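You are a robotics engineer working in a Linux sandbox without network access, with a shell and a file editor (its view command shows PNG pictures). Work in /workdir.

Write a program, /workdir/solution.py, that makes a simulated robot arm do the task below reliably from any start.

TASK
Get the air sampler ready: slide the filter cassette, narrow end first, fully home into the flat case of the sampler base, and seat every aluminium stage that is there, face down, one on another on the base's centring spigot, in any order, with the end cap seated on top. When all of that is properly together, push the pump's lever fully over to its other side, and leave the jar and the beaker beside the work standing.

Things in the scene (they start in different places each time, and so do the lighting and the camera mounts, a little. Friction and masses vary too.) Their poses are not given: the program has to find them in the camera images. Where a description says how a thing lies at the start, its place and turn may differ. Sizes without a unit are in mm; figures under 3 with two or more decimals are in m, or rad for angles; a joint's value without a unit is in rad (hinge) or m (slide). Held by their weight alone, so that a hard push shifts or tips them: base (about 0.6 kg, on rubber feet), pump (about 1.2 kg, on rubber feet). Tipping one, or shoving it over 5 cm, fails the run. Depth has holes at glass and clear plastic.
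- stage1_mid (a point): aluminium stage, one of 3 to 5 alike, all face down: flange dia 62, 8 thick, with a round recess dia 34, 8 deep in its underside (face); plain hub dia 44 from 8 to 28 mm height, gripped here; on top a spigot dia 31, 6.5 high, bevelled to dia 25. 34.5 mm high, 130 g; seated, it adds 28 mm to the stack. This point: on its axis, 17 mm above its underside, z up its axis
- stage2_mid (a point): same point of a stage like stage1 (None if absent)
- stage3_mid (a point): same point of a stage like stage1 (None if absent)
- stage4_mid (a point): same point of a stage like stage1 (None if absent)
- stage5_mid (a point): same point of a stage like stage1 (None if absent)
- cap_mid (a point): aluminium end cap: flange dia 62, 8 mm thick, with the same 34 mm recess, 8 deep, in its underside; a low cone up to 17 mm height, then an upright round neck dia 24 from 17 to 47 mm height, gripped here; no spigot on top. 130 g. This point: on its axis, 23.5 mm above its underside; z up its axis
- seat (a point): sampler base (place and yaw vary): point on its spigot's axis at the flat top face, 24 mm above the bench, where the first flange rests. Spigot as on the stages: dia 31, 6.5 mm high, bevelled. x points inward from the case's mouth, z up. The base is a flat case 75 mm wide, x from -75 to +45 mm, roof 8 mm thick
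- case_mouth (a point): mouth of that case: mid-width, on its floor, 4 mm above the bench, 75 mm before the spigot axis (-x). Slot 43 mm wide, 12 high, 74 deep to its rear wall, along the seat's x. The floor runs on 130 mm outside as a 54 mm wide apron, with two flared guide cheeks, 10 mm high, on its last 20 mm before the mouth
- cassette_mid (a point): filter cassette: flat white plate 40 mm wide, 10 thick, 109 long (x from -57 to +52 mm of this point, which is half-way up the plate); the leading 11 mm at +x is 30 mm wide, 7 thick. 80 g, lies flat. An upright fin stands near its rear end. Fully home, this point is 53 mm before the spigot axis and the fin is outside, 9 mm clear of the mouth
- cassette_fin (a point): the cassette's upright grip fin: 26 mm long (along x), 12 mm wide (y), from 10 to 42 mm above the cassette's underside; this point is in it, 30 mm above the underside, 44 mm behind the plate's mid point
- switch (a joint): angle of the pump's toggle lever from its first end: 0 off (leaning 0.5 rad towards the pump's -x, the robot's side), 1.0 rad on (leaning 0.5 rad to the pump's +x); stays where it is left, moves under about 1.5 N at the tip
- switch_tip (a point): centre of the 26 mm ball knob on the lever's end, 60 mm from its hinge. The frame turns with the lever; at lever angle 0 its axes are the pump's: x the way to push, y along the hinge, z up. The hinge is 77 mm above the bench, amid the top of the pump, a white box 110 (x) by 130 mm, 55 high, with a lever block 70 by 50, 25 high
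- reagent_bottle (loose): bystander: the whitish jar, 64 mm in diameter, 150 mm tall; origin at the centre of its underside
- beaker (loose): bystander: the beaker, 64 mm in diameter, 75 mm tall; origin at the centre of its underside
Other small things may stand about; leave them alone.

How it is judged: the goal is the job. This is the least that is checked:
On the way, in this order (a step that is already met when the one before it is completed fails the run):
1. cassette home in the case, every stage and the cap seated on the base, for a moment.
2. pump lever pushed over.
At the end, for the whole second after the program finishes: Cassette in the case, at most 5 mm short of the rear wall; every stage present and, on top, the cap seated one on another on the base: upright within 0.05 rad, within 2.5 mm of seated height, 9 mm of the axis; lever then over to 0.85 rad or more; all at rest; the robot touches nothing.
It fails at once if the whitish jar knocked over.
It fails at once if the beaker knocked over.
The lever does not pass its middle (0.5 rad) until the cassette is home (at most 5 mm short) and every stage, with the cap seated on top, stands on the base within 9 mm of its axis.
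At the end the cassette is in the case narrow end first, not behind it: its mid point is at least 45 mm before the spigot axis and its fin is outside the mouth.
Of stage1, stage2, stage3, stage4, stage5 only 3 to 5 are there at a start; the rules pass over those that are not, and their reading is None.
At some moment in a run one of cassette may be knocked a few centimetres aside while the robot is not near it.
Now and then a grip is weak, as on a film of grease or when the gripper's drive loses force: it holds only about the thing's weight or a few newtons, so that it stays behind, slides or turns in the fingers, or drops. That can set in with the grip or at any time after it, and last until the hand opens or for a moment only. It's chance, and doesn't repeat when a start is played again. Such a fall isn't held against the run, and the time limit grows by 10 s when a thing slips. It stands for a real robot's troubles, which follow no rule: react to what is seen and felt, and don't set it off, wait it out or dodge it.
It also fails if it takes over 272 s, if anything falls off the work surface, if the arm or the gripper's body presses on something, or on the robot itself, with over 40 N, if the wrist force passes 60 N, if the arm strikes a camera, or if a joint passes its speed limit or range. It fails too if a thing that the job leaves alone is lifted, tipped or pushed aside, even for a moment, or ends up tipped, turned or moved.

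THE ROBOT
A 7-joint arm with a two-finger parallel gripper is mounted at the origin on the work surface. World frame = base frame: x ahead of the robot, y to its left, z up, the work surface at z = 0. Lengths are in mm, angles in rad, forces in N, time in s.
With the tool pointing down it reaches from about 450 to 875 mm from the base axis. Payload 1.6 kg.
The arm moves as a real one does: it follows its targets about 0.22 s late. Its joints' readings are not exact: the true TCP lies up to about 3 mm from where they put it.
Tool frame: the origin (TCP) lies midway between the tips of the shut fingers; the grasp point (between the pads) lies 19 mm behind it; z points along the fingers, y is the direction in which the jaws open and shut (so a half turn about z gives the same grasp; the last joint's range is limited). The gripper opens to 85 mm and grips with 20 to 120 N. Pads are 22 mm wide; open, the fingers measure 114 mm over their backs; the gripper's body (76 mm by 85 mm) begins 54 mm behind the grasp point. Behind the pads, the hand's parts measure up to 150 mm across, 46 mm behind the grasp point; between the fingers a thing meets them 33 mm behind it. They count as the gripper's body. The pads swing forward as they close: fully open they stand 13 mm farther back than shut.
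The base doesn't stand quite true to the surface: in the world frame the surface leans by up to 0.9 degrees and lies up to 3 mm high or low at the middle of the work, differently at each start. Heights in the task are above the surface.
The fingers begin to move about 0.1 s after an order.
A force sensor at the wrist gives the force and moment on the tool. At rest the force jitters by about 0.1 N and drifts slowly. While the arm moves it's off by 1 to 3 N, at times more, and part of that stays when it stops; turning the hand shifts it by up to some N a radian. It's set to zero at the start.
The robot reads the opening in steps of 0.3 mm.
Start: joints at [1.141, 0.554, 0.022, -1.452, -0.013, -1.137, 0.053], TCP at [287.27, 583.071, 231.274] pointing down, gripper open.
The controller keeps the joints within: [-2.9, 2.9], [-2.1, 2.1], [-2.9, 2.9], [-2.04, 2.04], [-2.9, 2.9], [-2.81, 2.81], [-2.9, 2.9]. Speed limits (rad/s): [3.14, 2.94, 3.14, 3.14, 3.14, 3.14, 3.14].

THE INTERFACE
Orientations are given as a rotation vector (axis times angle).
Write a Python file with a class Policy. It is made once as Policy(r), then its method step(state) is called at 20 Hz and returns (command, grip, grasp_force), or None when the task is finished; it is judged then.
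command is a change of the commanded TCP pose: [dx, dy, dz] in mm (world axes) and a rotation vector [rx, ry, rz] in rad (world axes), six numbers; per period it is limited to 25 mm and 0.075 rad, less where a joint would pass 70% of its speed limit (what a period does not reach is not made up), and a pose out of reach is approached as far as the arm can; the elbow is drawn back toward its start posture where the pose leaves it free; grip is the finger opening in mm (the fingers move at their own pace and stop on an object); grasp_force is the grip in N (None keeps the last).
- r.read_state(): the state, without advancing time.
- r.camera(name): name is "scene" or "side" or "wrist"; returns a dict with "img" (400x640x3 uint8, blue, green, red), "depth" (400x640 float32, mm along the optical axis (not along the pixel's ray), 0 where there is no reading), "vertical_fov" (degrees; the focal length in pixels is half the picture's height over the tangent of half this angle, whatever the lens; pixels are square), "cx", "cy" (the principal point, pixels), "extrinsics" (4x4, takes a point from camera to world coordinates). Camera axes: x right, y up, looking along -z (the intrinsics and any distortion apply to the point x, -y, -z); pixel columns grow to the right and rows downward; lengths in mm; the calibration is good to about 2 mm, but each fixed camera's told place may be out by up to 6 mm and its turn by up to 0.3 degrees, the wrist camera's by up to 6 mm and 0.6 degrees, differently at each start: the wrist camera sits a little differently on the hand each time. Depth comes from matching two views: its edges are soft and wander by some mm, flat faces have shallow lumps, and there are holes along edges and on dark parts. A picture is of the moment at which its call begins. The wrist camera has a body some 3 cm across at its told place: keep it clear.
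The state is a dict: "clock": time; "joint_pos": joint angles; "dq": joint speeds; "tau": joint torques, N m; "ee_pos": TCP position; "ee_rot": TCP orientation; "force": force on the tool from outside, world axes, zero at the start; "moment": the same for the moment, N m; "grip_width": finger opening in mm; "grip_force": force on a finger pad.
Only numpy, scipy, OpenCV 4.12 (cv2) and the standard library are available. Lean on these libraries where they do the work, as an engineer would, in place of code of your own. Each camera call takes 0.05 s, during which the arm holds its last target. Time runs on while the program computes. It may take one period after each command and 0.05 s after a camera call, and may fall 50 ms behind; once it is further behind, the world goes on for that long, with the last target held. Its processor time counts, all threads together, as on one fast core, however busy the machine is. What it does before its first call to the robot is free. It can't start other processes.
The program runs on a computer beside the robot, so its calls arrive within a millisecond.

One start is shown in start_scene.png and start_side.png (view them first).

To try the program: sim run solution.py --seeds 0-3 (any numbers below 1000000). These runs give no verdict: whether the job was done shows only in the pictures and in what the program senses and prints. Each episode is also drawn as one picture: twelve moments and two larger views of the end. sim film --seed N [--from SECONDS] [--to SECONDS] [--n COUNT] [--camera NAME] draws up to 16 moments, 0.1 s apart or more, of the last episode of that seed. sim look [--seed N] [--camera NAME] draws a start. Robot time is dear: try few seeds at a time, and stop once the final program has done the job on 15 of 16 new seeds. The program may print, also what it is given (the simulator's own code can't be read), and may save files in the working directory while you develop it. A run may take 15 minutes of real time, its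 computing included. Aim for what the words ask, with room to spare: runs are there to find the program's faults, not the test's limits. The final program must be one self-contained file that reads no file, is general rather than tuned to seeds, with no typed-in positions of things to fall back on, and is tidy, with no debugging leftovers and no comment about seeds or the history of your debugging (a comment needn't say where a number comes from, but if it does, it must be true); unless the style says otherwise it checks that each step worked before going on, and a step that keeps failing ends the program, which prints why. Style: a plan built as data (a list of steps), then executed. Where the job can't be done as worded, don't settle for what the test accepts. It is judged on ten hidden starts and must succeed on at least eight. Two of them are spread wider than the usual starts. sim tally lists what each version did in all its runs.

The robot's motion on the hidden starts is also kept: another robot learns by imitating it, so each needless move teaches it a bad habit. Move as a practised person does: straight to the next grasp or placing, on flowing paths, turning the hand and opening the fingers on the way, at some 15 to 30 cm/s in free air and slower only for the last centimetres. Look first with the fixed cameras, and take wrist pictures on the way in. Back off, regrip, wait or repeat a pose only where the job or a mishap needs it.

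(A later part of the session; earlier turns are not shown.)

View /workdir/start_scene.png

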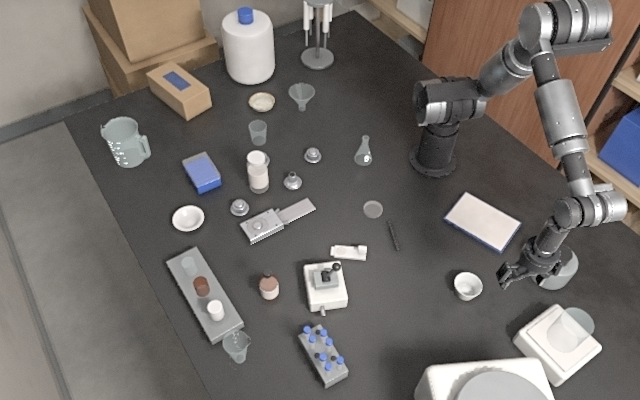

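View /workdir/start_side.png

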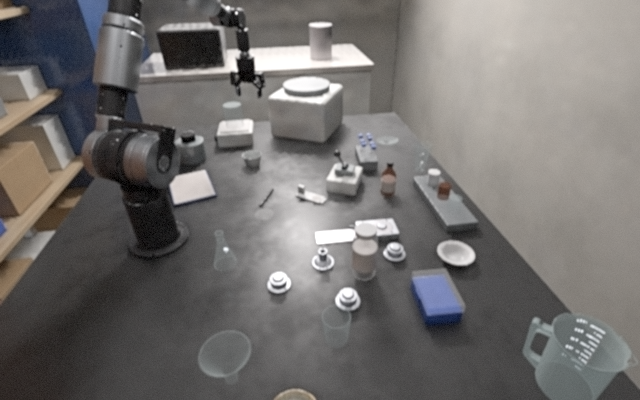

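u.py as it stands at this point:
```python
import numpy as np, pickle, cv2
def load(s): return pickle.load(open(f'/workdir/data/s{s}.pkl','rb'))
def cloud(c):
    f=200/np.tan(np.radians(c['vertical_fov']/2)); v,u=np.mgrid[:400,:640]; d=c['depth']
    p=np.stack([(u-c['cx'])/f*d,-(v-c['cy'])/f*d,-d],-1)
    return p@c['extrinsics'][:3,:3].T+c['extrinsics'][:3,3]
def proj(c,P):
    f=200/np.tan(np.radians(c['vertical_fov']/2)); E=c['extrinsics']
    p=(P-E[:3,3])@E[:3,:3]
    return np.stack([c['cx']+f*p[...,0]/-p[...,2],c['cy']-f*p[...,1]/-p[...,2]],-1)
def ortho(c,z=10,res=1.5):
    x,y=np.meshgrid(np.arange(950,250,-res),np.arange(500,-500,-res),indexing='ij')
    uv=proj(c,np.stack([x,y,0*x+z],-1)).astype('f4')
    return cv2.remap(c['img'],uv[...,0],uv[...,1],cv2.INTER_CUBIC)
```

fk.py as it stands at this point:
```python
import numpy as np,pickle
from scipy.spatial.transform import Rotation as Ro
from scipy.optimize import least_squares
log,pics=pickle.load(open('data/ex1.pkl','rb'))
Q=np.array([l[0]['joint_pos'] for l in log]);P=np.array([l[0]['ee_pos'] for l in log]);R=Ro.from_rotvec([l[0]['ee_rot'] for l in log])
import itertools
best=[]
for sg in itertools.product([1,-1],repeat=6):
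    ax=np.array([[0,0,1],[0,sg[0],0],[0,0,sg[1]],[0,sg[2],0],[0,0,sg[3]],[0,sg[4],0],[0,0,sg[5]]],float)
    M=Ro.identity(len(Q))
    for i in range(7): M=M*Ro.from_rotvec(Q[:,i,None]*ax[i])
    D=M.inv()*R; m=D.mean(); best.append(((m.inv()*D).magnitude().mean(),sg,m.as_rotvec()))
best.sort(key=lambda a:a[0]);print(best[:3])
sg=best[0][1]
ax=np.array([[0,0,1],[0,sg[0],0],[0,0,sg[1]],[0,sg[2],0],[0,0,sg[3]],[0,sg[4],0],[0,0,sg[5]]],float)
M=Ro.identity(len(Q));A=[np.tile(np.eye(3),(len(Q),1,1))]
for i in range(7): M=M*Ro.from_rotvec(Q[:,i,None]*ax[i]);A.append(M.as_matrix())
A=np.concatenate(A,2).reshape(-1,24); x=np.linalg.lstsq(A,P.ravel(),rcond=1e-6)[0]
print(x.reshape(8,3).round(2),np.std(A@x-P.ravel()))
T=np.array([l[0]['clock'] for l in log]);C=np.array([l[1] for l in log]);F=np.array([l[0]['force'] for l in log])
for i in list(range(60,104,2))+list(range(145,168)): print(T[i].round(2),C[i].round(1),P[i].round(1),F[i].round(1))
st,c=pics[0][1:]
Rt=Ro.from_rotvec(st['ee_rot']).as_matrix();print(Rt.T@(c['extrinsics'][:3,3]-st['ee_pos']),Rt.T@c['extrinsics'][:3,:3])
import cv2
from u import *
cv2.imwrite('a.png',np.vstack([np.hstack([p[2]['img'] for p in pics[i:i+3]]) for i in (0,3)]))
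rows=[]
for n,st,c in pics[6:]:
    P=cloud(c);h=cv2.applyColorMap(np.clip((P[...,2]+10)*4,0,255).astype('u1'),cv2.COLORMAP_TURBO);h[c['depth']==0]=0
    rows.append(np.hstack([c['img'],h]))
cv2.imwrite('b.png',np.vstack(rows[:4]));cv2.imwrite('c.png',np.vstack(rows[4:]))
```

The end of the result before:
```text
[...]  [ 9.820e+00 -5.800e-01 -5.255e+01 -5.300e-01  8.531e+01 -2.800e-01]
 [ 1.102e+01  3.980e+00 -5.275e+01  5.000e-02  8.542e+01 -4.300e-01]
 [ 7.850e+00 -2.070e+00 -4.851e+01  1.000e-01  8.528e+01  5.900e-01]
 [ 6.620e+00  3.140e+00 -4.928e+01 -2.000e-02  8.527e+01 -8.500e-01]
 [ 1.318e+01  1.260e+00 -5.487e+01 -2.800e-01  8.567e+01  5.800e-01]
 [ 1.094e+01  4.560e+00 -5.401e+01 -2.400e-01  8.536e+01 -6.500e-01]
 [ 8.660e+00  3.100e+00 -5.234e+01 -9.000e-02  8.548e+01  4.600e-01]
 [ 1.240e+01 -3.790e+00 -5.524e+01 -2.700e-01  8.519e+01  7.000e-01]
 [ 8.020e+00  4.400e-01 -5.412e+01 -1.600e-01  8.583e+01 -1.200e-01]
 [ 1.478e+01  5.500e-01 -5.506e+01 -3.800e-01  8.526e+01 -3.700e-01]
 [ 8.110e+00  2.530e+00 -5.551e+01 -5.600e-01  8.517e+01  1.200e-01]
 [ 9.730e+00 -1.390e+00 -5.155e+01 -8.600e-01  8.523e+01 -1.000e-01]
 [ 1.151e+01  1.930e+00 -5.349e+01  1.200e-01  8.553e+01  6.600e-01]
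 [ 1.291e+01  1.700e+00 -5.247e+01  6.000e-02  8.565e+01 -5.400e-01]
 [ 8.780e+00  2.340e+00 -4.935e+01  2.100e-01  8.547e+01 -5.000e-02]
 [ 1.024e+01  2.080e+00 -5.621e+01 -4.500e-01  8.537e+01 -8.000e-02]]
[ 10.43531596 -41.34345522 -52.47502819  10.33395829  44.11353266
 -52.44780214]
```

```bash
cd /workdir; cat > t3.py <<'E'
from u import *
log,pics=pickle.load(open('data/ex1.pkl','rb'))
exec(open('t1.py').read().split('ims=[]')[0])
pics={n:(st,c) for n,st,c in pics}
def lev(n):
    st,c=pics[n];P=cloud(c);ok=c['depth']>0;pl,sd=plane(P,ok)
    P[...,2]-=pl[0]*(P[...,0]-550)+pl[1]*P[...,1]+pl[2];return P,ok
im=np.zeros((1500,1500,3),'u1')
def grid(x0,y0):
    for g in range(0,51,5): im[y0-g*12,x0:x0+600]=60; im[y0-600:y0,x0+g*12]=60
for k,(n,uv,top) in enumerate((('st2',(322,188),32),('cap',(322,235),44))):
    P,ok=lev(n);c=P[uv[1],uv[0]];Q=P[ok];Q=Q[np.hypot(*(Q[:,:2]-c[:2]).T)<50];c=Q[Q[:,2]>top].mean(0);r=np.hypot(*(Q[:,:2]-c[:2]).T)
    grid(20+k*700,650)
    im[(650-Q[:,2]*12).astype(int),(20+k*700+r*12).astype(int)]=(0,255,255)
for k,n in enumerate(('base2','cas2')):
    P,ok=lev(n);h=P[...,2][ok];hh,e=np.histogram(h,np.arange(2,50,.25));print(n,[(float(e[i]+.125),int(hh[i])) for i in range(1,len(hh)-1) if hh[i]>hh[i-1] and hh[i]>=hh[i+1] and hh[i]>25])
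    Q=P[ok&(P[...,2]<60)];c=Q[Q[:,2]>28].mean(0);a=(-.17,2.5)[k];Q=(Q-[c[0],c[1],0])@Ro.from_euler('z',a).as_matrix()
    Q=Q[(abs(Q[:,0])<120)&(abs(Q[:,1])<55)]
    col=cv2.applyColorMap(np.clip(Q[:,2]*8,0,255).astype('u1')[:,None],cv2.COLORMAP_TURBO)[:,0]
    for dx in(0,1,2):
      for dy in(0,1,2): im[(900+k*400-Q[:,1]*3.5).astype(int)+dy,(600+Q[:,0]*3.5).astype(int)+dx]=col
    for g in range(-120,121,10): im[700+k*400:1099+k*400:3,int(600+g*3.5)]=255
    for g in range(-50,51,10): im[int(900+k*400+g*3.5),150:1050:3]=255
cv2.imwrite('a.png',im)
E
python3 t3.py
```

View /workdir/a.png

```text
base2 [(4.125, 1612), (6.625, 62), (7.625, 37), (8.625, 39), (9.125, 42), (9.875, 42), (10.625, 38), (11.875, 45), (12.375, 48), (14.125, 94), (15.625, 35), (16.125, 36), (16.625, 35), (17.625, 42), (18.375, 42), (20.125, 51), (20.625, 50), (21.375, 53), (24.375, 4893), (27.375, 61), (28.375, 63), (28.875, 81), (30.875, 400), (31.375, 382)]
cas2 [(3.375, 115), (3.875, 111), (5.125, 109), (5.625, 102), (10.125, 2447), (42.125, 208)]
```

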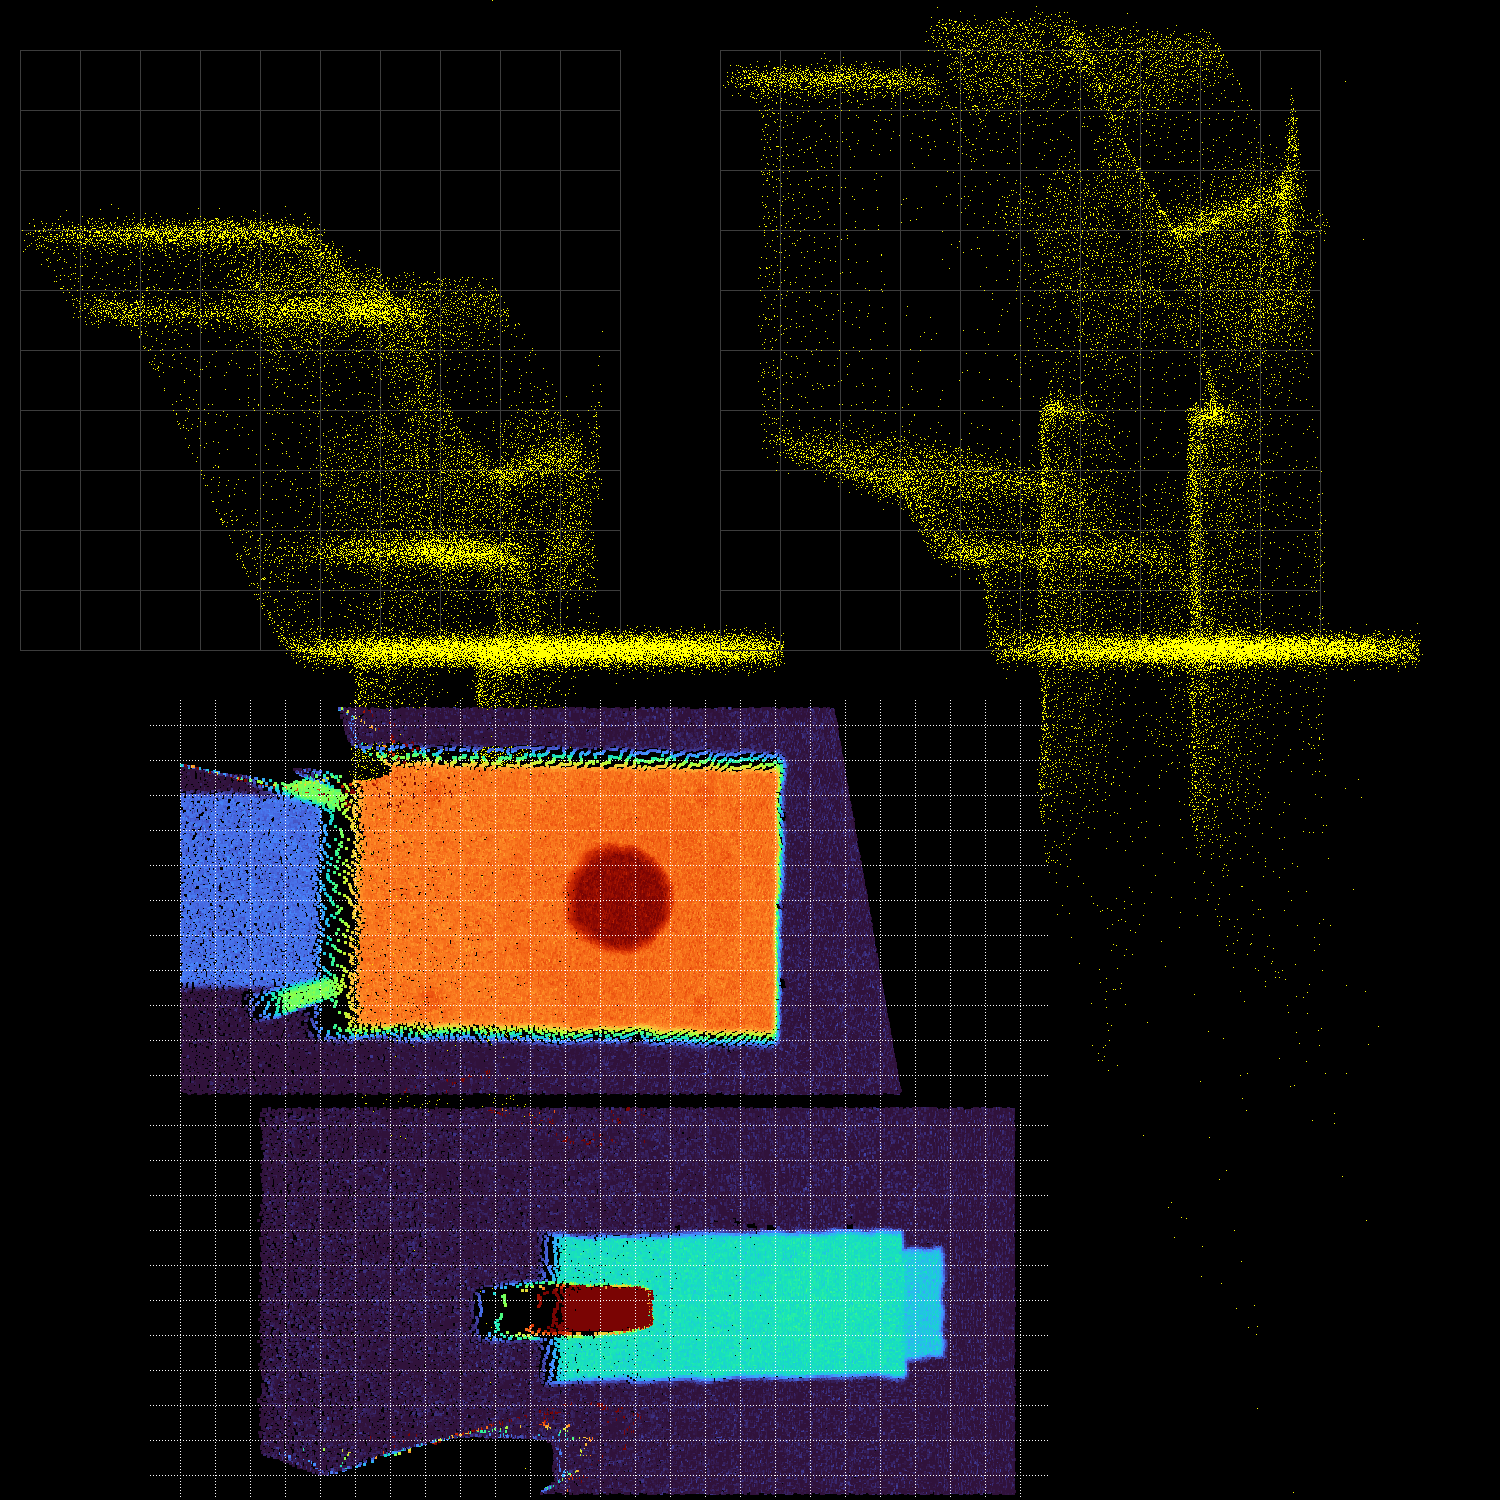

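```bash
cd /workdir; cat > p1.py <<'E'
"""Gets the air sampler ready: cassette in, stages and cap stacked, pump switched on.

Lengths are in mm. Poses are 4x4 matrices in the bench frame: the world frame,
levelled so that the work surface is z = 0.
"""
from collections import namedtuple

import cv2
import numpy as np
from scipy import ndimage
from scipy.spatial.transform import Rotation

cv2.setNumThreads(1)

# ---------------------------------------------------------------- geometry

UP = np.array([0.0, 0.0, 1.0])


def pose(xyz=(0, 0, 0), yaw=0.0, rotvec=None):
    T = np.eye(4)
    T[:3, :3] = cv2.Rodrigues(np.array(yaw * UP if rotvec is None else rotvec, float))[0]
    T[:3, 3] = xyz
    return T


def apply(T, points):
    return np.asarray(points) @ T[:3, :3].T + T[:3, 3]


def inv(T):
    return np.linalg.inv(T)


def rotvec_of(T):
    return Rotation.from_matrix(T[:3, :3]).as_rotvec()


def yaw_of(T):
    return np.arctan2(T[1, 0], T[0, 0])


def tilt_of(T):
    return np.arccos(np.clip(T[2, 2], -1, 1))


def wrap(angle):
    return (angle + np.pi) % (2 * np.pi) - np.pi


def apart(A, B):
    """Horizontal distance between two poses."""
    return np.hypot(*(A[:2, 3] - B[:2, 3]))


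def with_yaw(T, yaw):
    """T turned about its own z axis to the given heading."""
    return T @ pose(yaw=yaw - yaw_of(T))


# ---------------------------------------------------------------- shapes

def box(p, x0, x1, half_width, top):
    """Signed distance to a block that stands on the bench."""
    q = np.stack([np.maximum(x0 - p[0], p[0] - x1), abs(p[1]) - half_width, p[2] - top])
    return np.linalg.norm(np.maximum(q, 0), axis=0) + np.minimum(q.max(0), 0)


def turned(p, radius, top):
    return box((np.hypot(p[0], p[1]), 0 * p[0], p[2]), -99, radius, 99, top)


def spigot(p, foot):
    bevel = (np.hypot(p[0], p[1]) - 12.5 + p[2] - foot - 6.5) / np.sqrt(2)
    return np.maximum(turned(p, 15.5, foot + 6.5), bevel)


def stage_solids(p):
    return turned(p, 31, 8), turned(p, 22, 28), spigot(p, 28)


def cap_solids(p):
    cone = 0.49 * (np.hypot(p[0], p[1]) - 12) + 0.87 * (p[2] - 17)
    return turned(p, 31, 8), np.maximum(turned(p, 28, 17), cone), turned(p, 12, 47)


def base_solids(p):
    x, y = p[0] + 75, abs(p[1]) - 24.5
    cheek = box((0.95 * x - 0.31 * y, 0.31 * x + 0.95 * y, p[2]), -20, 0, 2.5, 14)
    return box(p, -75, 45, 37.5, 24), box(p, -205, -70, 27, 4), spigot(p, 24), cheek


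def cassette_solids(p):
    return box(p, -13, 85, 20, 10), box(p, 0, 96, 15, 7), box(p, -13, 13, 6, 42)


def pump_solids(p):
    return box(p, -55, 55, 65, 55), box(p, -35, 35, 25, 80)


class Shape:
    """A thing standing on the bench, as a table of distances to its surface and their gradients."""

    def __init__(self, name, solids, low, high, level, anchor=0.0, is_round=False, cell=1.0):
        self.name, self.is_round, self.cell = name, is_round, cell
        self.level, self.anchor = level, anchor     # height and x of the face it is first spotted by
        self.low, self.high = np.array(low + (0,), float), np.array(high, float)
        self.origin = self.low - 24
        grid = np.mgrid[tuple(slice(a, b + 24, cell) for a, b in zip(self.origin, self.high))].astype("f4")
        self.size = np.array(grid.shape[1:])
        solid = np.min(solids(grid), axis=0)
        distance = np.minimum(solid, np.where(solid[..., -1:] < 0, 99, grid[2]))
        covered = solid[..., [int(24 / cell)]] < 0
        distance = np.where(covered, solid, np.maximum(distance, -99))
        self.table = np.stack([distance, *np.gradient(distance, cell)], -1).reshape(-1, 4).astype("f4")

    def distance(self, points):
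        """Signed distance and surface normal at points given in the thing's frame."""
        u = (points - self.origin) / self.cell
        i = np.clip(np.rint(u), 0, self.size - 1).astype(int)
        row = self.table[(i[..., 0] * self.size[1] + i[..., 1]) * self.size[2] + i[..., 2]]
        return row[..., 0] + self.cell * np.einsum("...i,...i", row[..., 1:], u - i), row[..., 1:]

    def contains(self, points, margin):
        return ((points > self.low - margin) & (points < self.high + margin)).all(-1)


STAGE = Shape("stage", stage_solids, (-31, -31), (31, 31, 34.5), level=30, is_round=True)
CAP = Shape("cap", cap_solids, (-31, -31), (31, 31, 47), level=40, is_round=True)
BASE = Shape("base", base_solids, (-205, -38), (45, 38, 31), level=24, anchor=-15)
CASSETTE = Shape("cassette", cassette_solids, (-13, -20), (96, 20, 42), level=36)
PUMP = Shape("pump", pump_solids, (-55, -65), (55, 65, 80), level=78, cell=2.0)

# ---------------------------------------------------------------- seeing

Fit = namedtuple("Fit", "pose quality area")     # share of the relief explained; mm^2 of it seen


class Grid:
    """The cells of the bench in front of the robot."""
    cell, x0, y0, nx, ny = 4.0, 150.0, -760.0, 200, 380

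    @classmethod
    def index(cls, xy):
        i = np.rint((np.asarray(xy)[..., :2] - (cls.x0, cls.y0)) / cls.cell).astype(int)
        return np.clip(i[..., 1], 0, cls.ny - 1), np.clip(i[..., 0], 0, cls.nx - 1)


class View:
    """One depth picture, and the fitting of shapes to it."""

    def __init__(self, shot, camera_pose, noise):
        self.noise, self.depth = noise, shot["depth"]
        self.focal = self.depth.shape[0] / 2 / np.tan(np.radians(shot["vertical_fov"]) / 2)
        self.K = np.array([[self.focal, 0, -shot["cx"]], [0, -self.focal, -shot["cy"]], [0, 0, -1]])
        self.camera = camera_pose

    def points(self, rows=slice(None), cols=slice(None)):
        """Bench coordinates of a window of pixels, and which of them have a reading."""
        depth = self.depth[rows, cols]
        v, u = np.arange(self.depth.shape[0])[rows], np.arange(self.depth.shape[1])[cols]
        M = (self.camera[:3, :3] @ np.linalg.inv(self.K)).astype("f4")
        rays = u[None, :, None].astype("f4") * M[:, 0] + (v[:, None, None].astype("f4") * M[:, 1] + M[:, 2])
        return rays * depth[..., None] + self.camera[:3, 3].astype("f4"), depth > 0

    def project(self, points):
        q = apply(inv(self.camera), points) @ self.K.T
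        return q[..., :2] / np.maximum(q[..., 2:], 1)

    def bench(self):
        """Pose of the work surface as this picture has it, beneath the middle of what it sees."""
        P, ok = self.points(slice(0, None, 6), slice(0, None, 6))
        P = P[ok & (abs(P[..., 2]) < 25) & (P[..., 0] > Grid.x0) & (np.hypot(P[..., 0], P[..., 1]) < 900)]
        middle = P[:, :2].mean(0)
        A = np.c_[P[:, :2] - middle, np.ones(len(P))]
        plane = np.array([0, 0, np.median(P[:, 2])])
        for tolerance in (10, 6, 4, 2.5 * self.noise, 2.5 * self.noise):
            near = abs(A @ plane - P[:, 2]) < tolerance
            plane = np.linalg.lstsq(A[near], P[near, 2], rcond=None)[0]
        return pose((*middle, plane[2]), rotvec=(plane[1], -plane[0], 0))

    def level(self):
        """Shifts the camera so that the work surface it sees is z = 0."""
        found = self.bench()
        self.camera = pose((*found[:2, 3], 0)) @ inv(found) @ self.camera
        P, ok = self.points()
        self.heights = np.where(ok, P[..., 2], 999).astype("f4")

    def slice(self, z, heights=None):
        """For each grid cell, the height of what is seen along the ray through it at height z."""
        cells = np.array([[Grid.cell, 0, Grid.x0], [0, Grid.cell, Grid.y0], [0, 0, z], [0, 0, 1]])
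        return cv2.warpPerspective(self.heights if heights is None else heights, self.K @ (inv(self.camera) @ cells)[:3],
                                   (Grid.nx, Grid.ny), flags=cv2.INTER_NEAREST | cv2.WARP_INVERSE_MAP, borderValue=999)

    def around(self, T, low, high, count):
        """About `count` points within a box of the frame T, and the area each stands for."""
        corners = apply(T, np.stack(np.meshgrid(*zip(low, high)), -1).reshape(-1, 3))
        uv = np.clip(self.project(corners), 0, self.depth.shape[::-1])
        (u0, v0), (u1, v1) = uv.min(0).astype(int), uv.max(0).astype(int)
        stride = max(1, int(np.sqrt((u1 - u0) * (v1 - v0) / count / 1.5)))
        P, ok = self.points(slice(v0, v1, stride), slice(u0, u1, stride))
        P = P[ok]
        local = apply(inv(T), P)
        pitch = stride * np.linalg.norm(T[:3, 3] - self.camera[:3, 3]) / self.focal
        return P[((local > low) & (local < high)).all(1)], pitch ** 2

    def fit(self, shape, T, slack=15.0, free_tilt=False, count=3000):
        """Pulls the shape from the pose T on to the points near it."""
        P, area = self.around(T, shape.low - slack - 8, shape.high + slack + 8, count)
        if len(P) < 40:
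            return Fit(T, 0.0, 0.0)
        free = [0, 1, 2] + [3, 4] * free_tilt + [5] * (not shape.is_round)
        damping = np.diag(np.array([1, 1, 1, 900, 900, 900])[free] * 0.02)
        for scale in np.geomspace(max(slack / 2, 3 * self.noise), 1.5 * self.noise, 14):
            local = apply(inv(T), P)
            d, normal = shape.distance(local)
            weight = 1 / (1 + (d / scale) ** 2) ** 2
            J = np.c_[normal, np.cross(local, normal)][:, free]
            step = np.zeros(6)
            step[free] = np.linalg.solve((J.T * weight) @ J + damping, (J.T * weight) @ d) * 1.3
            T = T @ pose(step[:3], rotvec=step[3:])
        local = apply(inv(T), P)
        local = local[shape.contains(local, 8)]
        relief, left = self.misfit(local[:, 2]).sum(), self.misfit(shape.distance(local)[0]).sum()
        return Fit(T, 1 - left / max(relief, 1), (relief - left) * area)

    def misfit(self, d):
        return np.clip(abs(d) / self.noise / 1.5 - 1, 0, 3) / 3

    def best_yaw(self, shape, xy):
        """The pose about a spotted face that explains the most."""
        spot = pose((*xy, 0))
        reach = max(shape.high[0] - shape.anchor, shape.anchor - shape.low[0], shape.high[1]) + 10
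        P, _ = self.around(spot, (-reach, -reach, -15), (reach, reach, shape.high[2] + 10), 1200)
        poses = np.array([spot @ pose(yaw=a) @ pose((-shape.anchor, 0, 0)) for a in np.arange(36) * np.pi / 18])
        local = (P - poses[:, None, :3, 3]) @ poses[:, :3, :3]
        gain = np.minimum(abs(P[:, 2]), 12) - np.minimum(abs(shape.distance(local)[0]), 12)
        return poses[np.argmax((gain * shape.contains(local, 5)).sum(1))]

    def find(self, shape):
        """Fits of the shape wherever a face of its size and height shows, best first."""
        face = (abs(self.slice(shape.level) - shape.level) < 9).astype("f4")
        blur, least = {BASE: (6, 0.7), PUMP: (4, 0.5), STAGE: (2.5, 0.35)}.get(shape, (1.5, 0.25))
        face = cv2.GaussianBlur(face, (0, 0), blur)
        count, _, stats, centres = cv2.connectedComponentsWithStats((face > least).astype("u1"))
        fits = []
        for (cx, cy), area in zip(centres[1:], stats[1:, cv2.CC_STAT_AREA]):
            xy = Grid.x0 + cx * Grid.cell, Grid.y0 + cy * Grid.cell
            if area < 8 * np.pi * blur ** 2 + 60 and 300 < np.hypot(*xy) < 900:
                T = pose((*xy, 0)) if shape.is_round else self.best_yaw(shape, xy)
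                fits.append(self.fit(shape, T, slack=8, count=800))
        return sorted(fits, key=lambda f: -f.quality)
E
cat > t4.py <<'E'
import time,sys
t=time.time()
from p1 import *
print(time.time()-t)
from u import load
for s in range(24):
    d=load(s);t=time.time();print('--',s)
    for n in('scene','side'):
        c=dict(d[n]);c['depth']=cv2.medianBlur(c['depth'],3)
        v=View(c,c['extrinsics'],2.0);v.level()
        o=''
        for sh in(BASE,PUMP,CASSETTE,STAGE,CAP):
            fs=v.find(sh)
            o+=f' {sh.name[:3].upper()}[{len(fs)}]'+' '.join('(%d,%d%s %.2f %d)'%(*f.pose[:2,3],'' if sh.is_round else ',%.2f'%yaw_of(f.pose),f.quality,f.area/100) for f in fs[:8 if sh is STAGE else 2] if f.quality>.3)
        print(o)
print(time.time()-t)
E
OMP_NUM_THREADS=1 python3 t4.py
```

```text
2.3604915142059326
-- 0
 BAS[1](602,126,-0.24 0.94 105) PUM[3](489,463,0.64 0.95 172) (239,701,2.03 0.47 82) CAS[19](341,288,2.53 0.95 28) (497,-318,-2.12 0.67 14) STA[17](520,-131 0.94 24) (581,-304 0.94 21) (474,-224 0.92 22) (490,-331 0.92 18) (620,-168 0.91 15) (361,-268 0.77 17) (329,287 0.73 16) (817,190 0.66 8) CAP[18](360,-269 0.88 19) (582,-303 0.81 17)
 BAS[1](607,126,-0.22 0.97 72) PUM[2](495,465,0.61 0.96 128) CAS[10](346,283,2.47 0.93 19) (585,-310,-1.11 0.75 12) STA[11](528,-133 0.98 19) (590,-305 0.98 20) (500,-330 0.97 24) (626,-169 0.97 20) (485,-226 0.96 21) (371,-271 0.88 19) (342,297 0.84 14) (824,179 0.74 10) CAP[11](371,-272 0.97 24) (625,-172 0.82 17)
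-- 1
 BAS[1](519,74,0.13 0.93 87) PUM[3](641,250,2.86 0.94 153) (229,697,0.00 0.54 95) CAS[18](389,345,-0.69 0.94 32) (462,-202,-2.80 0.66 15) STA[14](553,-31 0.95 23) (451,-64 0.94 23) (401,-323 0.88 18) (585,-354 0.87 15) (454,-211 0.85 21) (391,334 0.76 17) (826,158 0.70 8) (735,-318 0.68 11) CAP[18](388,337 0.85 19) (553,-28 0.82 19)
 BAS[1](519,74,0.15 0.97 78) PUM[2](637,239,-1.88 0.82 99) CAS[11](389,343,-0.68 0.94 17) (577,-175,1.25 0.69 18) STA[13](404,-329 0.99 23) (455,-212 0.98 22) (555,-31 0.97 19) (585,-355 0.97 25) (447,-65 0.97 20) (580,-162 0.86 17) (397,352 0.76 9) (822,148 0.69 8) CAP[12](580,-163 0.95 22) (555,-34 0.82 16)
-- 2
 BAS[1](564,133,-0.15 0.95 101) PUM[4](556,305,-0.66 0.94 151) (240,706,2.00 0.50 84) CAS[19](412,316,1.69 0.88 30) (530,-329,-0.61 0.79 16) STA[13](519,-129 0.95 23) (382,-159 0.95 20) (467,-37 0.91 24) (426,-436 0.89 21) (394,-356 0.88 18) (533,-339 0.85 19) (403,326 0.78 20) (747,-377 0.63 11) CAP[17](534,-338 0.90 20) (395,-353 0.86 16)
 BAS[1](572,132,-0.15 0.97 76) PUM[1](551,301,0.90 0.84 112) CAS[14](423,318,1.71 0.91 13) (535,-339,-1.03 0.84 20) STA[11](435,-442 0.99 27) (402,-353 0.98 25) (476,-38 0.97 22) (392,-161 0.97 22) (531,-132 0.96 22) (541,-334 0.91 20) (427,330 0.74 9) (776,124 0.67 8) CAP[11](541,-337 0.97 25) (435,-442 0.79 21)
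-- 3
 BAS[1](625,37,0.07 0.95 94) PUM[3](667,210,2.63 0.93 145) (228,691,3.10 0.50 84) CAS[17](540,261,1.77 0.96 33) (541,-276,0.19 0.81 16) STA[15](636,-59 0.96 21) (429,-263 0.95 19) (449,-374 0.94 19) (498,-159 0.94 20) (456,-466 0.90 21) (543,-282 0.80 16) (532,265 0.71 13) (660,264 0.68 7) CAP[16](545,-280 0.85 17) (534,262 0.85 15)
 BAS[1](629,39,0.03 0.98 77) PUM[1](664,205,-2.15 0.79 103) CAS[14](542,266,1.70 0.96 12) (537,-276,-0.86 0.76 14) STA[11](454,-460 0.99 29) (427,-258 0.99 23) (498,-152 0.98 21) (449,-368 0.97 26) (637,-57 0.95 13) (542,-273 0.87 16) (540,279 0.78 8) (810,174 0.63 8) CAP[13](543,-275 0.97 21) (541,278 0.80 9)
-- 4
 BAS[1](690,6,-0.20 0.94 99) PUM[4](551,425,-2.97 0.96 171) (220,695,3.14 0.49 82) CAS[20](559,187,-3.08 0.96 28) (268,679,1.77 0.72 9) STA[13](473,-493 0.92 23) (372,-210 0.91 19) (658,-266 0.87 19) (569,-176 0.86 20) (547,182 0.79 16) (811,175 0.63 7) (549,486 0.59 8) (240,448 0.57 21) CAP[23](570,-174 0.89 22) (547,182 0.83 17)
 BAS[1](686,0,-0.23 0.97 46) PUM[1](561,413,1.74 0.82 105) CAS[8](563,182,-3.14 0.97 23) (565,-192,1.37 0.78 18) STA[11](470,-495 0.98 28) (370,-217 0.97 23) (655,-271 0.97 23) (569,-176 0.87 18) (551,190 0.77 14) (803,162 0.69 9) (671,-394 0.63 6) (690,-463 0.60 13) CAP[8](569,-177 0.94 21) (553,188 0.80 15)
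-- 5
 BAS[1](719,-11,-0.07 0.96 96) PUM[3](625,240,2.87 0.95 151) (242,698,2.06 0.47 88) CAS[18](342,299,0.37 0.96 30) (426,-239,-2.04 0.65 14) STA[12](490,-149 0.94 23) (571,-315 0.92 19) (419,-257 0.92 23) (371,-380 0.91 23) (462,-396 0.88 17) (340,295 0.76 18) (790,150 0.66 8) (732,-368 0.60 12) CAP[19](462,-393 0.91 19) (491,-147 0.80 19)
 BAS[2](719,-8,-0.12 0.97 51) (915,8,-1.55 0.59 43) PUM[1](619,235,-1.86 0.85 106) CAS[10](339,308,0.34 0.96 24) (459,-390,-1.21 0.84 21) STA[10](418,-250 0.98 22) (372,-378 0.98 27) (570,-308 0.97 24) (490,-147 0.96 22) (462,-388 0.87 19) (346,320 0.78 13) (783,143 0.75 12) (698,-446 0.56 12) CAP[14](462,-389 0.98 25) (341,316 0.83 14)
-- 6
 BAS[1](567,-70,-0.05 0.95 97) PUM[3](612,291,-3.06 0.96 162) (245,695,1.98 0.47 82) CAS[18](409,302,0.65 0.95 28) (610,-202,-1.28 0.70 12) STA[15](495,-245 0.95 23) (498,-462 0.93 22) (604,-364 0.93 21) (417,-182 0.93 23) (610,-212 0.89 17) (368,-346 0.83 15) (791,180 0.69 7) (779,-376 0.68 12) CAP[15](372,-344 0.88 16) (500,-457 0.80 19)
 BAS[1](564,-65,-0.05 0.99 79) PUM[1](610,283,1.57 0.77 99) CAS[12](407,304,0.67 0.89 19) (364,-355,1.59 0.73 19) STA[13](492,-459 0.98 27) (601,-354 0.97 24) (492,-236 0.97 10) (603,-211 0.96 21) (415,-177 0.96 21) (364,-337 0.91 20) (412,315 0.73 12) (742,-458 0.59 14) CAP[8](364,-339 0.96 24) (491,-239 0.79 8)
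-- 7
 BAS[1](633,178,-0.08 0.95 102) PUM[3](447,370,0.03 0.96 169) (221,700,3.09 0.52 93) CAS[17](310,319,-1.13 0.92 29) (598,-261,2.79 0.72 20) STA[15](584,-269 0.94 20) (494,-82 0.92 22) (469,-403 0.92 24) (391,-136 0.91 19) (480,-182 0.84 16) (309,307 0.72 16) (733,-391 0.67 11) (788,180 0.66 6) CAP[15](482,-182 0.95 19) (584,-269 0.80 17)
 BAS[1](636,183,-0.10 0.97 72) PUM[2](455,364,1.63 0.83 104) CAS[12](313,327,-1.21 0.97 22) (396,-146,1.73 0.65 13) STA[11](395,-130 0.99 21) (475,-402 0.98 25) (590,-265 0.96 22) (501,-80 0.96 21) (620,-111 0.95 22) (488,-175 0.88 17) (316,325 0.68 10) (653,-44 0.64 6) CAP[9](487,-177 0.95 21) (395,-133 0.81 17)
-- 8
 BAS[1](631,28,0.11 0.95 99) PUM[3](638,225,-0.57 0.95 149) (232,697,3.13 0.45 85) CAS[18](470,263,0.49 0.97 26) (644,34,3.10 0.88 35) STA[12](460,-202 0.94 20) (544,-351 0.92 22) (452,-360 0.91 23) (624,-150 0.90 22) (524,-483 0.82 18) (804,190 0.59 6) (763,-326 0.59 11) (296,459 0.52 15) CAP[15](526,-480 0.85 20) (462,-200 0.75 16)
 BAS[1](627,22,0.11 0.98 84) PUM[2](618,217,-2.16 0.83 112) CAS[13](470,263,0.36 0.92 18) (612,-169,1.34 0.68 14) STA[10](538,-358 0.98 24) (444,-369 0.98 26) (454,-208 0.97 23) (615,-153 0.97 20) (476,271 0.79 14) (792,169 0.78 10) (724,-409 0.55 12) (761,318 0.50 13) CAP[9](522,-484 0.97 28) (470,269 0.84 14)
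-- 9
 BAS[1](602,89,0.12 0.94 99) PUM[3](589,369,0.17 0.97 168) (225,699,3.08 0.49 86) CAS[15](409,273,-0.07 0.95 28) (274,681,1.57 0.77 10) STA[14](527,-211 0.95 21) (481,-391 0.93 21) (475,-84 0.92 23) (363,-247 0.91 17) (569,-302 0.84 16) (753,-356 0.72 13) (798,221 0.70 7) (415,266 0.70 12) CAP[12](570,-300 0.90 17) (482,-390 0.80 18)
 BAS[1](597,83,0.11 0.98 77) PUM[2](586,354,-1.48 0.80 101) CAS[11](407,265,-0.06 0.97 21) (564,-316,1.27 0.78 18) STA[13](477,-393 0.98 26) (473,-83 0.98 19) (525,-211 0.98 21) (365,-251 0.98 23) (569,-302 0.85 17) (419,271 0.77 13) (783,200 0.69 9) (706,-371 0.61 5) CAP[8](568,-303 0.95 22) (417,270 0.83 14)
-- 10
 BAS[1](660,136,-0.14 0.96 101) PUM[4](557,391,0.34 0.96 168) (252,712,2.09 0.47 84) CAS[22](405,281,-0.18 0.97 32) (561,-285,1.65 0.76 17) STA[12](447,-375 0.91 22) (557,-290 0.91 23) (359,-309 0.89 21) (486,-218 0.85 19) (405,273 0.80 15) (235,448 0.61 19) (261,679 0.55 9) (732,-386 0.53 8) CAP[19](486,-218 0.91 20) (405,276 0.86 17)
 BAS[1](657,138,-0.10 0.97 68) PUM[1](549,380,-1.22 0.74 90) CAS[11](401,280,-0.12 0.95 20) (479,-231,1.42 0.76 18) STA[9](440,-374 0.99 25) (554,-295 0.97 23) (354,-304 0.97 24) (482,-217 0.82 17) (773,127 0.79 11) (409,292 0.77 11) (718,-461 0.59 12) (839,-199 0.46 15) CAP[8](481,-217 0.93 22) (440,-375 0.79 20)
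-- 11
 BAS[1](700,71,-0.23 0.93 98) PUM[3](608,354,-0.13 0.96 168) (238,696,2.04 0.49 87) CAS[17](426,61,1.71 0.91 29) (444,-460,-1.92 0.68 15) STA[13](570,-138 0.93 21) (455,-383 0.92 22) (438,-470 0.89 22) (419,62 0.82 19) (442,-257 0.80 22) (231,428 0.64 17) (252,673 0.60 8) (773,191 0.58 6) CAP[14](571,-136 0.85 19) (421,65 0.83 22)
 BAS[1](704,80,-0.20 0.98 76) PUM[1](611,352,1.47 0.84 102) CAS[11](429,75,1.66 0.92 18) (448,-264,1.47 0.77 19) STA[10](443,-459 0.99 28) (465,-368 0.98 25) (575,-129 0.94 20) (450,-249 0.87 18) (431,85 0.72 11) (781,192 0.71 10) (757,375 0.56 14) (718,-471 0.51 11) CAP[12](450,-250 0.97 23) (443,-459 0.77 21)
-- 12
 BAS[1](705,87,-0.12 0.97 102) PUM[4](514,388,-0.14 0.96 170) (250,703,2.08 0.51 93) CAS[17](414,249,1.99 0.96 32) (715,91,-3.10 0.90 33) STA[12](498,-84 0.93 23) (482,-215 0.90 23) (354,-329 0.89 22) (521,-358 0.77 15) (406,253 0.71 19) (784,-391 0.63 12) (242,439 0.54 17) (535,441 0.54 9) CAP[14](407,255 0.77 22) (483,-214 0.76 19)
 BAS[2](700,94,-0.13 0.96 76) (899,40,1.83 0.32 35) PUM[1](497,389,1.46 0.84 105) CAS[12](406,257,2.01 0.90 19) (463,476,1.44 0.73 2) STA[9](346,-326 0.98 26) (474,-210 0.97 22) (491,-78 0.96 21) (512,-347 0.87 19) (409,271 0.83 11) (756,185 0.74 12) (747,-462 0.52 12) (879,-197 0.47 12) CAP[14](511,-348 0.95 24) (345,-328 0.79 21)
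-- 13
 BAS[1](596,44,-0.08 0.96 95) PUM[2](564,314,2.71 0.96 160) (241,704,2.02 0.48 81) CAS[20](415,222,-0.16 0.97 27) (280,775,0.87 0.66 11) STA[15](513,-111 0.94 19) (458,-296 0.92 19) (578,-210 0.90 23) (533,-423 0.84 15) (379,-233 0.82 20) (787,167 0.70 7) (421,214 0.69 15) (232,442 0.58 18) CAP[20](379,-233 0.85 21) (458,-293 0.82 17)
 BAS[2](596,43,-0.08 0.98 74) (911,-11,-1.52 0.48 44) PUM[2](555,305,1.12 0.78 95) CAS[12](414,224,-0.18 0.95 23) (573,-218,-1.58 0.74 14) STA[9](534,-424 0.98 27) (457,-294 0.97 23) (576,-210 0.95 22) (514,-111 0.95 20) (381,-234 0.89 18) (427,233 0.78 14) (715,-431 0.51 12) (692,-44 0.45 4) CAP[11](380,-237 0.96 21) (426,230 0.77 14)
-- 14
 BAS[1](650,-49,0.14 0.93 98) PUM[3](590,327,-0.11 0.96 159) (243,704,2.00 0.48 82) CAS[15](448,235,-0.97 0.93 27) (279,687,2.16 0.66 10) STA[14](568,-363 0.94 20) (536,-182 0.93 22) (367,-215 0.91 22) (458,-247 0.90 25) (407,-413 0.82 13) (448,220 0.73 14) (731,-382 0.69 13) (779,231 0.66 6) CAP[16](537,-181 0.81 18) (447,221 0.81 17)
 BAS[2](646,-56,0.14 0.99 79) (914,9,-1.52 0.61 42) PUM[1](593,312,1.48 0.84 101) CAS[14](448,232,-0.97 0.96 20) (563,-377,-2.66 0.74 16) STA[11](456,-257 0.98 21) (412,-423 0.98 28) (564,-369 0.98 25) (531,-190 0.97 21) (359,-224 0.97 22) (656,-264 0.88 20) (453,239 0.79 10) (776,218 0.64 8) CAP[13](655,-265 0.95 23) (450,236 0.85 12)
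-- 15
 BAS[1](702,136,-0.23 0.95 99) PUM[3](556,371,2.82 0.95 162) (227,700,3.09 0.52 91) CAS[15](426,166,-1.10 0.92 28) (459,-477,-2.05 0.77 17) STA[12](442,-19 0.95 23) (389,-264 0.92 18) (452,-489 0.83 20) (426,153 0.76 18) (819,-242 0.61 19) (244,439 0.61 16) (261,677 0.56 10) (721,-347 0.55 10) CAP[15](454,-489 0.87 20) (390,-263 0.81 16)
 BAS[1](706,132,-0.21 0.98 59) PUM[2](553,361,1.24 0.82 100) CAS[12](427,167,-1.07 0.97 24) (712,105,2.80 0.90 17) STA[8](400,-267 0.99 21) (584,-215 0.98 21) (448,-22 0.96 20) (433,176 0.77 10) (806,225 0.70 10) (710,-431 0.48 11) (846,-182 0.45 13) (632,-120 0.33 3) CAP[13](462,-493 0.98 28) (399,-268 0.85 18)
-- 16
 BAS[1](588,56,-0.05 0.97 99) PUM[3](615,250,0.48 0.95 159) (228,704,-0.04 0.51 90) CAS[21](493,197,-2.48 0.92 20) (459,-422,-1.00 0.72 13) STA[11](484,-311 0.93 20) (457,-433 0.92 21) (362,-206 0.92 16) (449,-174 0.91 22) (736,-308 0.64 12) (234,452 0.58 18) (262,681 0.56 9) (784,211 0.52 5) CAP[14](621,-158 0.82 10) (363,-206 0.82 14)
 BAS[1](591,46,-0.04 0.99 74) PUM[1](615,244,0.47 0.97 128) CAS[7](491,192,-2.38 0.98 24) (616,-180,1.25 0.70 19) STA[10](454,-443 0.99 26) (368,-219 0.98 23) (486,-324 0.97 23) (450,-181 0.97 22) (620,-164 0.88 18) (485,199 0.81 12) (778,192 0.69 9) (723,-400 0.50 11) CAP[8](620,-166 0.94 22) (485,195 0.86 14)
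-- 17
 BAS[1](588,0,-0.15 0.92 90) PUM[4](654,243,0.10 0.95 162) (228,696,-0.02 0.51 86) CAS[20](435,269,0.56 0.94 29) (511,-250,2.26 0.59 17) STA[12](698,-137 0.96 22) (369,-262 0.93 22) (482,-176 0.93 21) (511,-259 0.92 16) (428,-346 0.88 15) (341,-366 0.88 18) (735,-376 0.68 12) (244,443 0.62 20) CAP[14](342,-363 0.92 20) (483,-173 0.79 18)
 BAS[2](577,2,-0.05 0.98 66) (915,15,-1.54 0.62 41) PUM[1](655,237,-1.41 0.84 108) CAS[11](422,270,0.53 0.93 19) (627,360,1.05 0.78 2) STA[11](424,-339 0.97 24) (355,-262 0.97 22) (469,-171 0.96 21) (501,-261 0.96 23) (690,-137 0.93 21) (330,-362 0.87 20) (430,280 0.77 13) (770,193 0.66 9) CAP[14](330,-363 0.96 26) (424,278 0.87 14)
-- 18
 BAS[1](568,111,-0.18 0.96 102) PUM[3](627,308,-0.14 0.95 161) (231,701,-0.04 0.47 83) CAS[18](509,349,-2.57 0.93 23) (442,-87,-3.11 0.72 15) STA[15](419,-270 0.89 20) (606,-228 0.89 18) (293,-308 0.89 19) (487,-198 0.87 23) (621,-328 0.85 16) (428,-95 0.83 17) (499,342 0.74 14) (781,145 0.66 7) CAP[13](432,-94 0.87 18) (500,342 0.79 15)
 BAS[2](564,110,-0.15 0.97 77) (914,13,-1.56 0.61 44) PUM[1](623,299,1.39 0.84 107) CAS[10](508,347,-2.59 0.94 23) (434,-110,1.46 0.83 17) STA[12](296,-307 0.98 28) (416,-267 0.98 22) (605,-224 0.98 22) (489,-198 0.97 20) (623,-324 0.97 24) (436,-92 0.89 16) (502,357 0.75 12) (774,134 0.65 9) CAP[14](435,-95 0.96 21) (298,-308 0.79 22)
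-- 19
 BAS[1](555,114,-0.17 0.91 88) PUM[4](616,358,-0.07 0.96 165) (223,700,-0.07 0.51 88) CAS[20](322,320,0.93 0.96 30) (276,683,2.01 0.69 11) STA[11](584,-347 0.94 21) (542,-241 0.91 24) (410,-240 0.91 23) (486,-146 0.89 20) (478,-324 0.88 23) (350,-328 0.87 18) (325,327 0.58 13) (736,-312 0.57 9) CAP[14](351,-327 0.91 19) (583,-347 0.78 17)
 BAS[1](562,116,-0.18 0.98 74) PUM[1](621,362,-0.07 0.95 120) CAS[14](325,327,0.96 0.93 19) (586,-361,-2.16 0.73 17) STA[14](483,-326 0.97 25) (412,-240 0.97 23) (547,-245 0.97 23) (587,-352 0.96 26) (491,-145 0.96 22) (355,-328 0.91 21) (331,336 0.77 16) (784,163 0.70 9) CAP[14](355,-330 0.96 25) (330,336 0.81 15)
-- 20
 BAS[1](714,2,-0.04 0.96 100) PUM[3](633,279,3.13 0.95 158) (227,692,3.09 0.52 91) CAS[18](458,148,2.98 0.97 25) (676,-97,0.58 0.70 20) STA[11](566,-127 0.93 20) (452,-335 0.91 16) (450,-53 0.90 21) (581,-251 0.90 18) (420,-205 0.85 22) (446,145 0.74 12) (816,151 0.62 7) (644,334 0.60 9) CAP[14](421,-201 0.87 23) (453,-334 0.85 14)
 BAS[0] PUM[2](631,271,1.62 0.81 103) CAS[11](460,151,3.00 0.95 21) (418,-212,1.45 0.80 17) STA[11](458,-332 0.98 24) (565,-122 0.98 21) (582,-254 0.97 23) (447,-52 0.96 19) (420,-198 0.84 17) (450,159 0.75 12) (650,-9 0.63 13) (807,138 0.61 9) CAP[10](420,-199 0.95 21) (459,156 0.86 14)
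-- 21
 BAS[1](573,78,-0.15 0.95 95) PUM[3](508,440,-0.11 0.96 171) (234,694,1.91 0.44 72) CAS[18](466,308,-1.47 0.96 28) (622,-195,1.86 0.75 9) STA[14](616,-347 0.95 22) (326,-267 0.92 19) (519,-327 0.91 24) (449,-178 0.84 22) (612,-198 0.84 13) (461,297 0.81 17) (762,-355 0.65 15) (785,152 0.64 7) CAP[17](450,-177 0.88 23) (461,298 0.81 16)
 BAS[1](572,76,-0.13 0.98 76) PUM[2](509,427,1.51 0.83 98) CAS[11](468,309,-1.60 0.99 22) (447,-195,1.42 0.81 18) STA[12](519,-329 0.98 22) (321,-267 0.98 24) (612,-350 0.97 25) (611,-204 0.96 21) (449,-180 0.87 17) (470,311 0.66 8) (776,138 0.64 8) (749,353 0.53 16) CAP[10](449,-182 0.94 21) (611,-351 0.79 20)
-- 22
 BAS[1](677,45,0.07 0.96 103) PUM[4](575,246,-2.85 0.95 155) (218,699,-0.05 0.48 83) CAS[14](429,129,2.66 0.86 22) (272,686,2.06 0.76 12) STA[11](596,-73 0.94 22) (463,-210 0.91 22) (419,124 0.84 16) (417,-337 0.80 21) (257,684 0.62 9) (277,467 0.53 15) (574,304 0.49 7) (817,-253 0.47 10) CAP[14](422,124 0.88 16) (418,-334 0.80 22)
 BAS[2](686,43,0.07 0.96 60) (915,0,-1.49 0.49 42) PUM[1](595,236,1.85 0.85 109) CAS[12](431,128,2.72 0.94 23) (420,-355,1.49 0.71 17) STA[10](475,-213 0.97 23) (598,-267 0.97 24) (604,-79 0.92 10) (421,-339 0.89 19) (424,140 0.77 15) (766,193 0.67 8) (704,-420 0.49 11) (750,376 0.46 13) CAP[12](421,-341 0.98 25) (425,139 0.80 15)
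-- 23
 BAS[1](524,13,-0.17 0.92 93) PUM[3](454,462,0.27 0.95 173) (221,698,3.14 0.55 96) CAS[20](506,132,1.49 0.97 30) (531,9,2.62 0.83 33) STA[16](407,-98 0.93 19) (436,-246 0.92 22) (533,-162 0.89 10) (342,-334 0.86 20) (501,141 0.62 13) (731,-319 0.60 10) (796,132 0.59 6) (239,442 0.56 15) CAP[14](344,-331 0.87 21) (437,-243 0.80 19)
 BAS[1](522,10,-0.15 0.97 77) PUM[1](446,446,1.83 0.72 90) CAS[11](513,131,1.57 0.89 15) (339,-348,1.52 0.75 19) STA[11](532,-163 0.97 22) (438,-254 0.97 21) (405,-101 0.96 21) (341,-332 0.86 19) (514,142 0.65 7) (785,115 0.64 8) (396,714 0.57 10) (706,-399 0.56 12) CAP[11](341,-333 0.97 24) (531,-165 0.80 18)
1.0399351119995117
```

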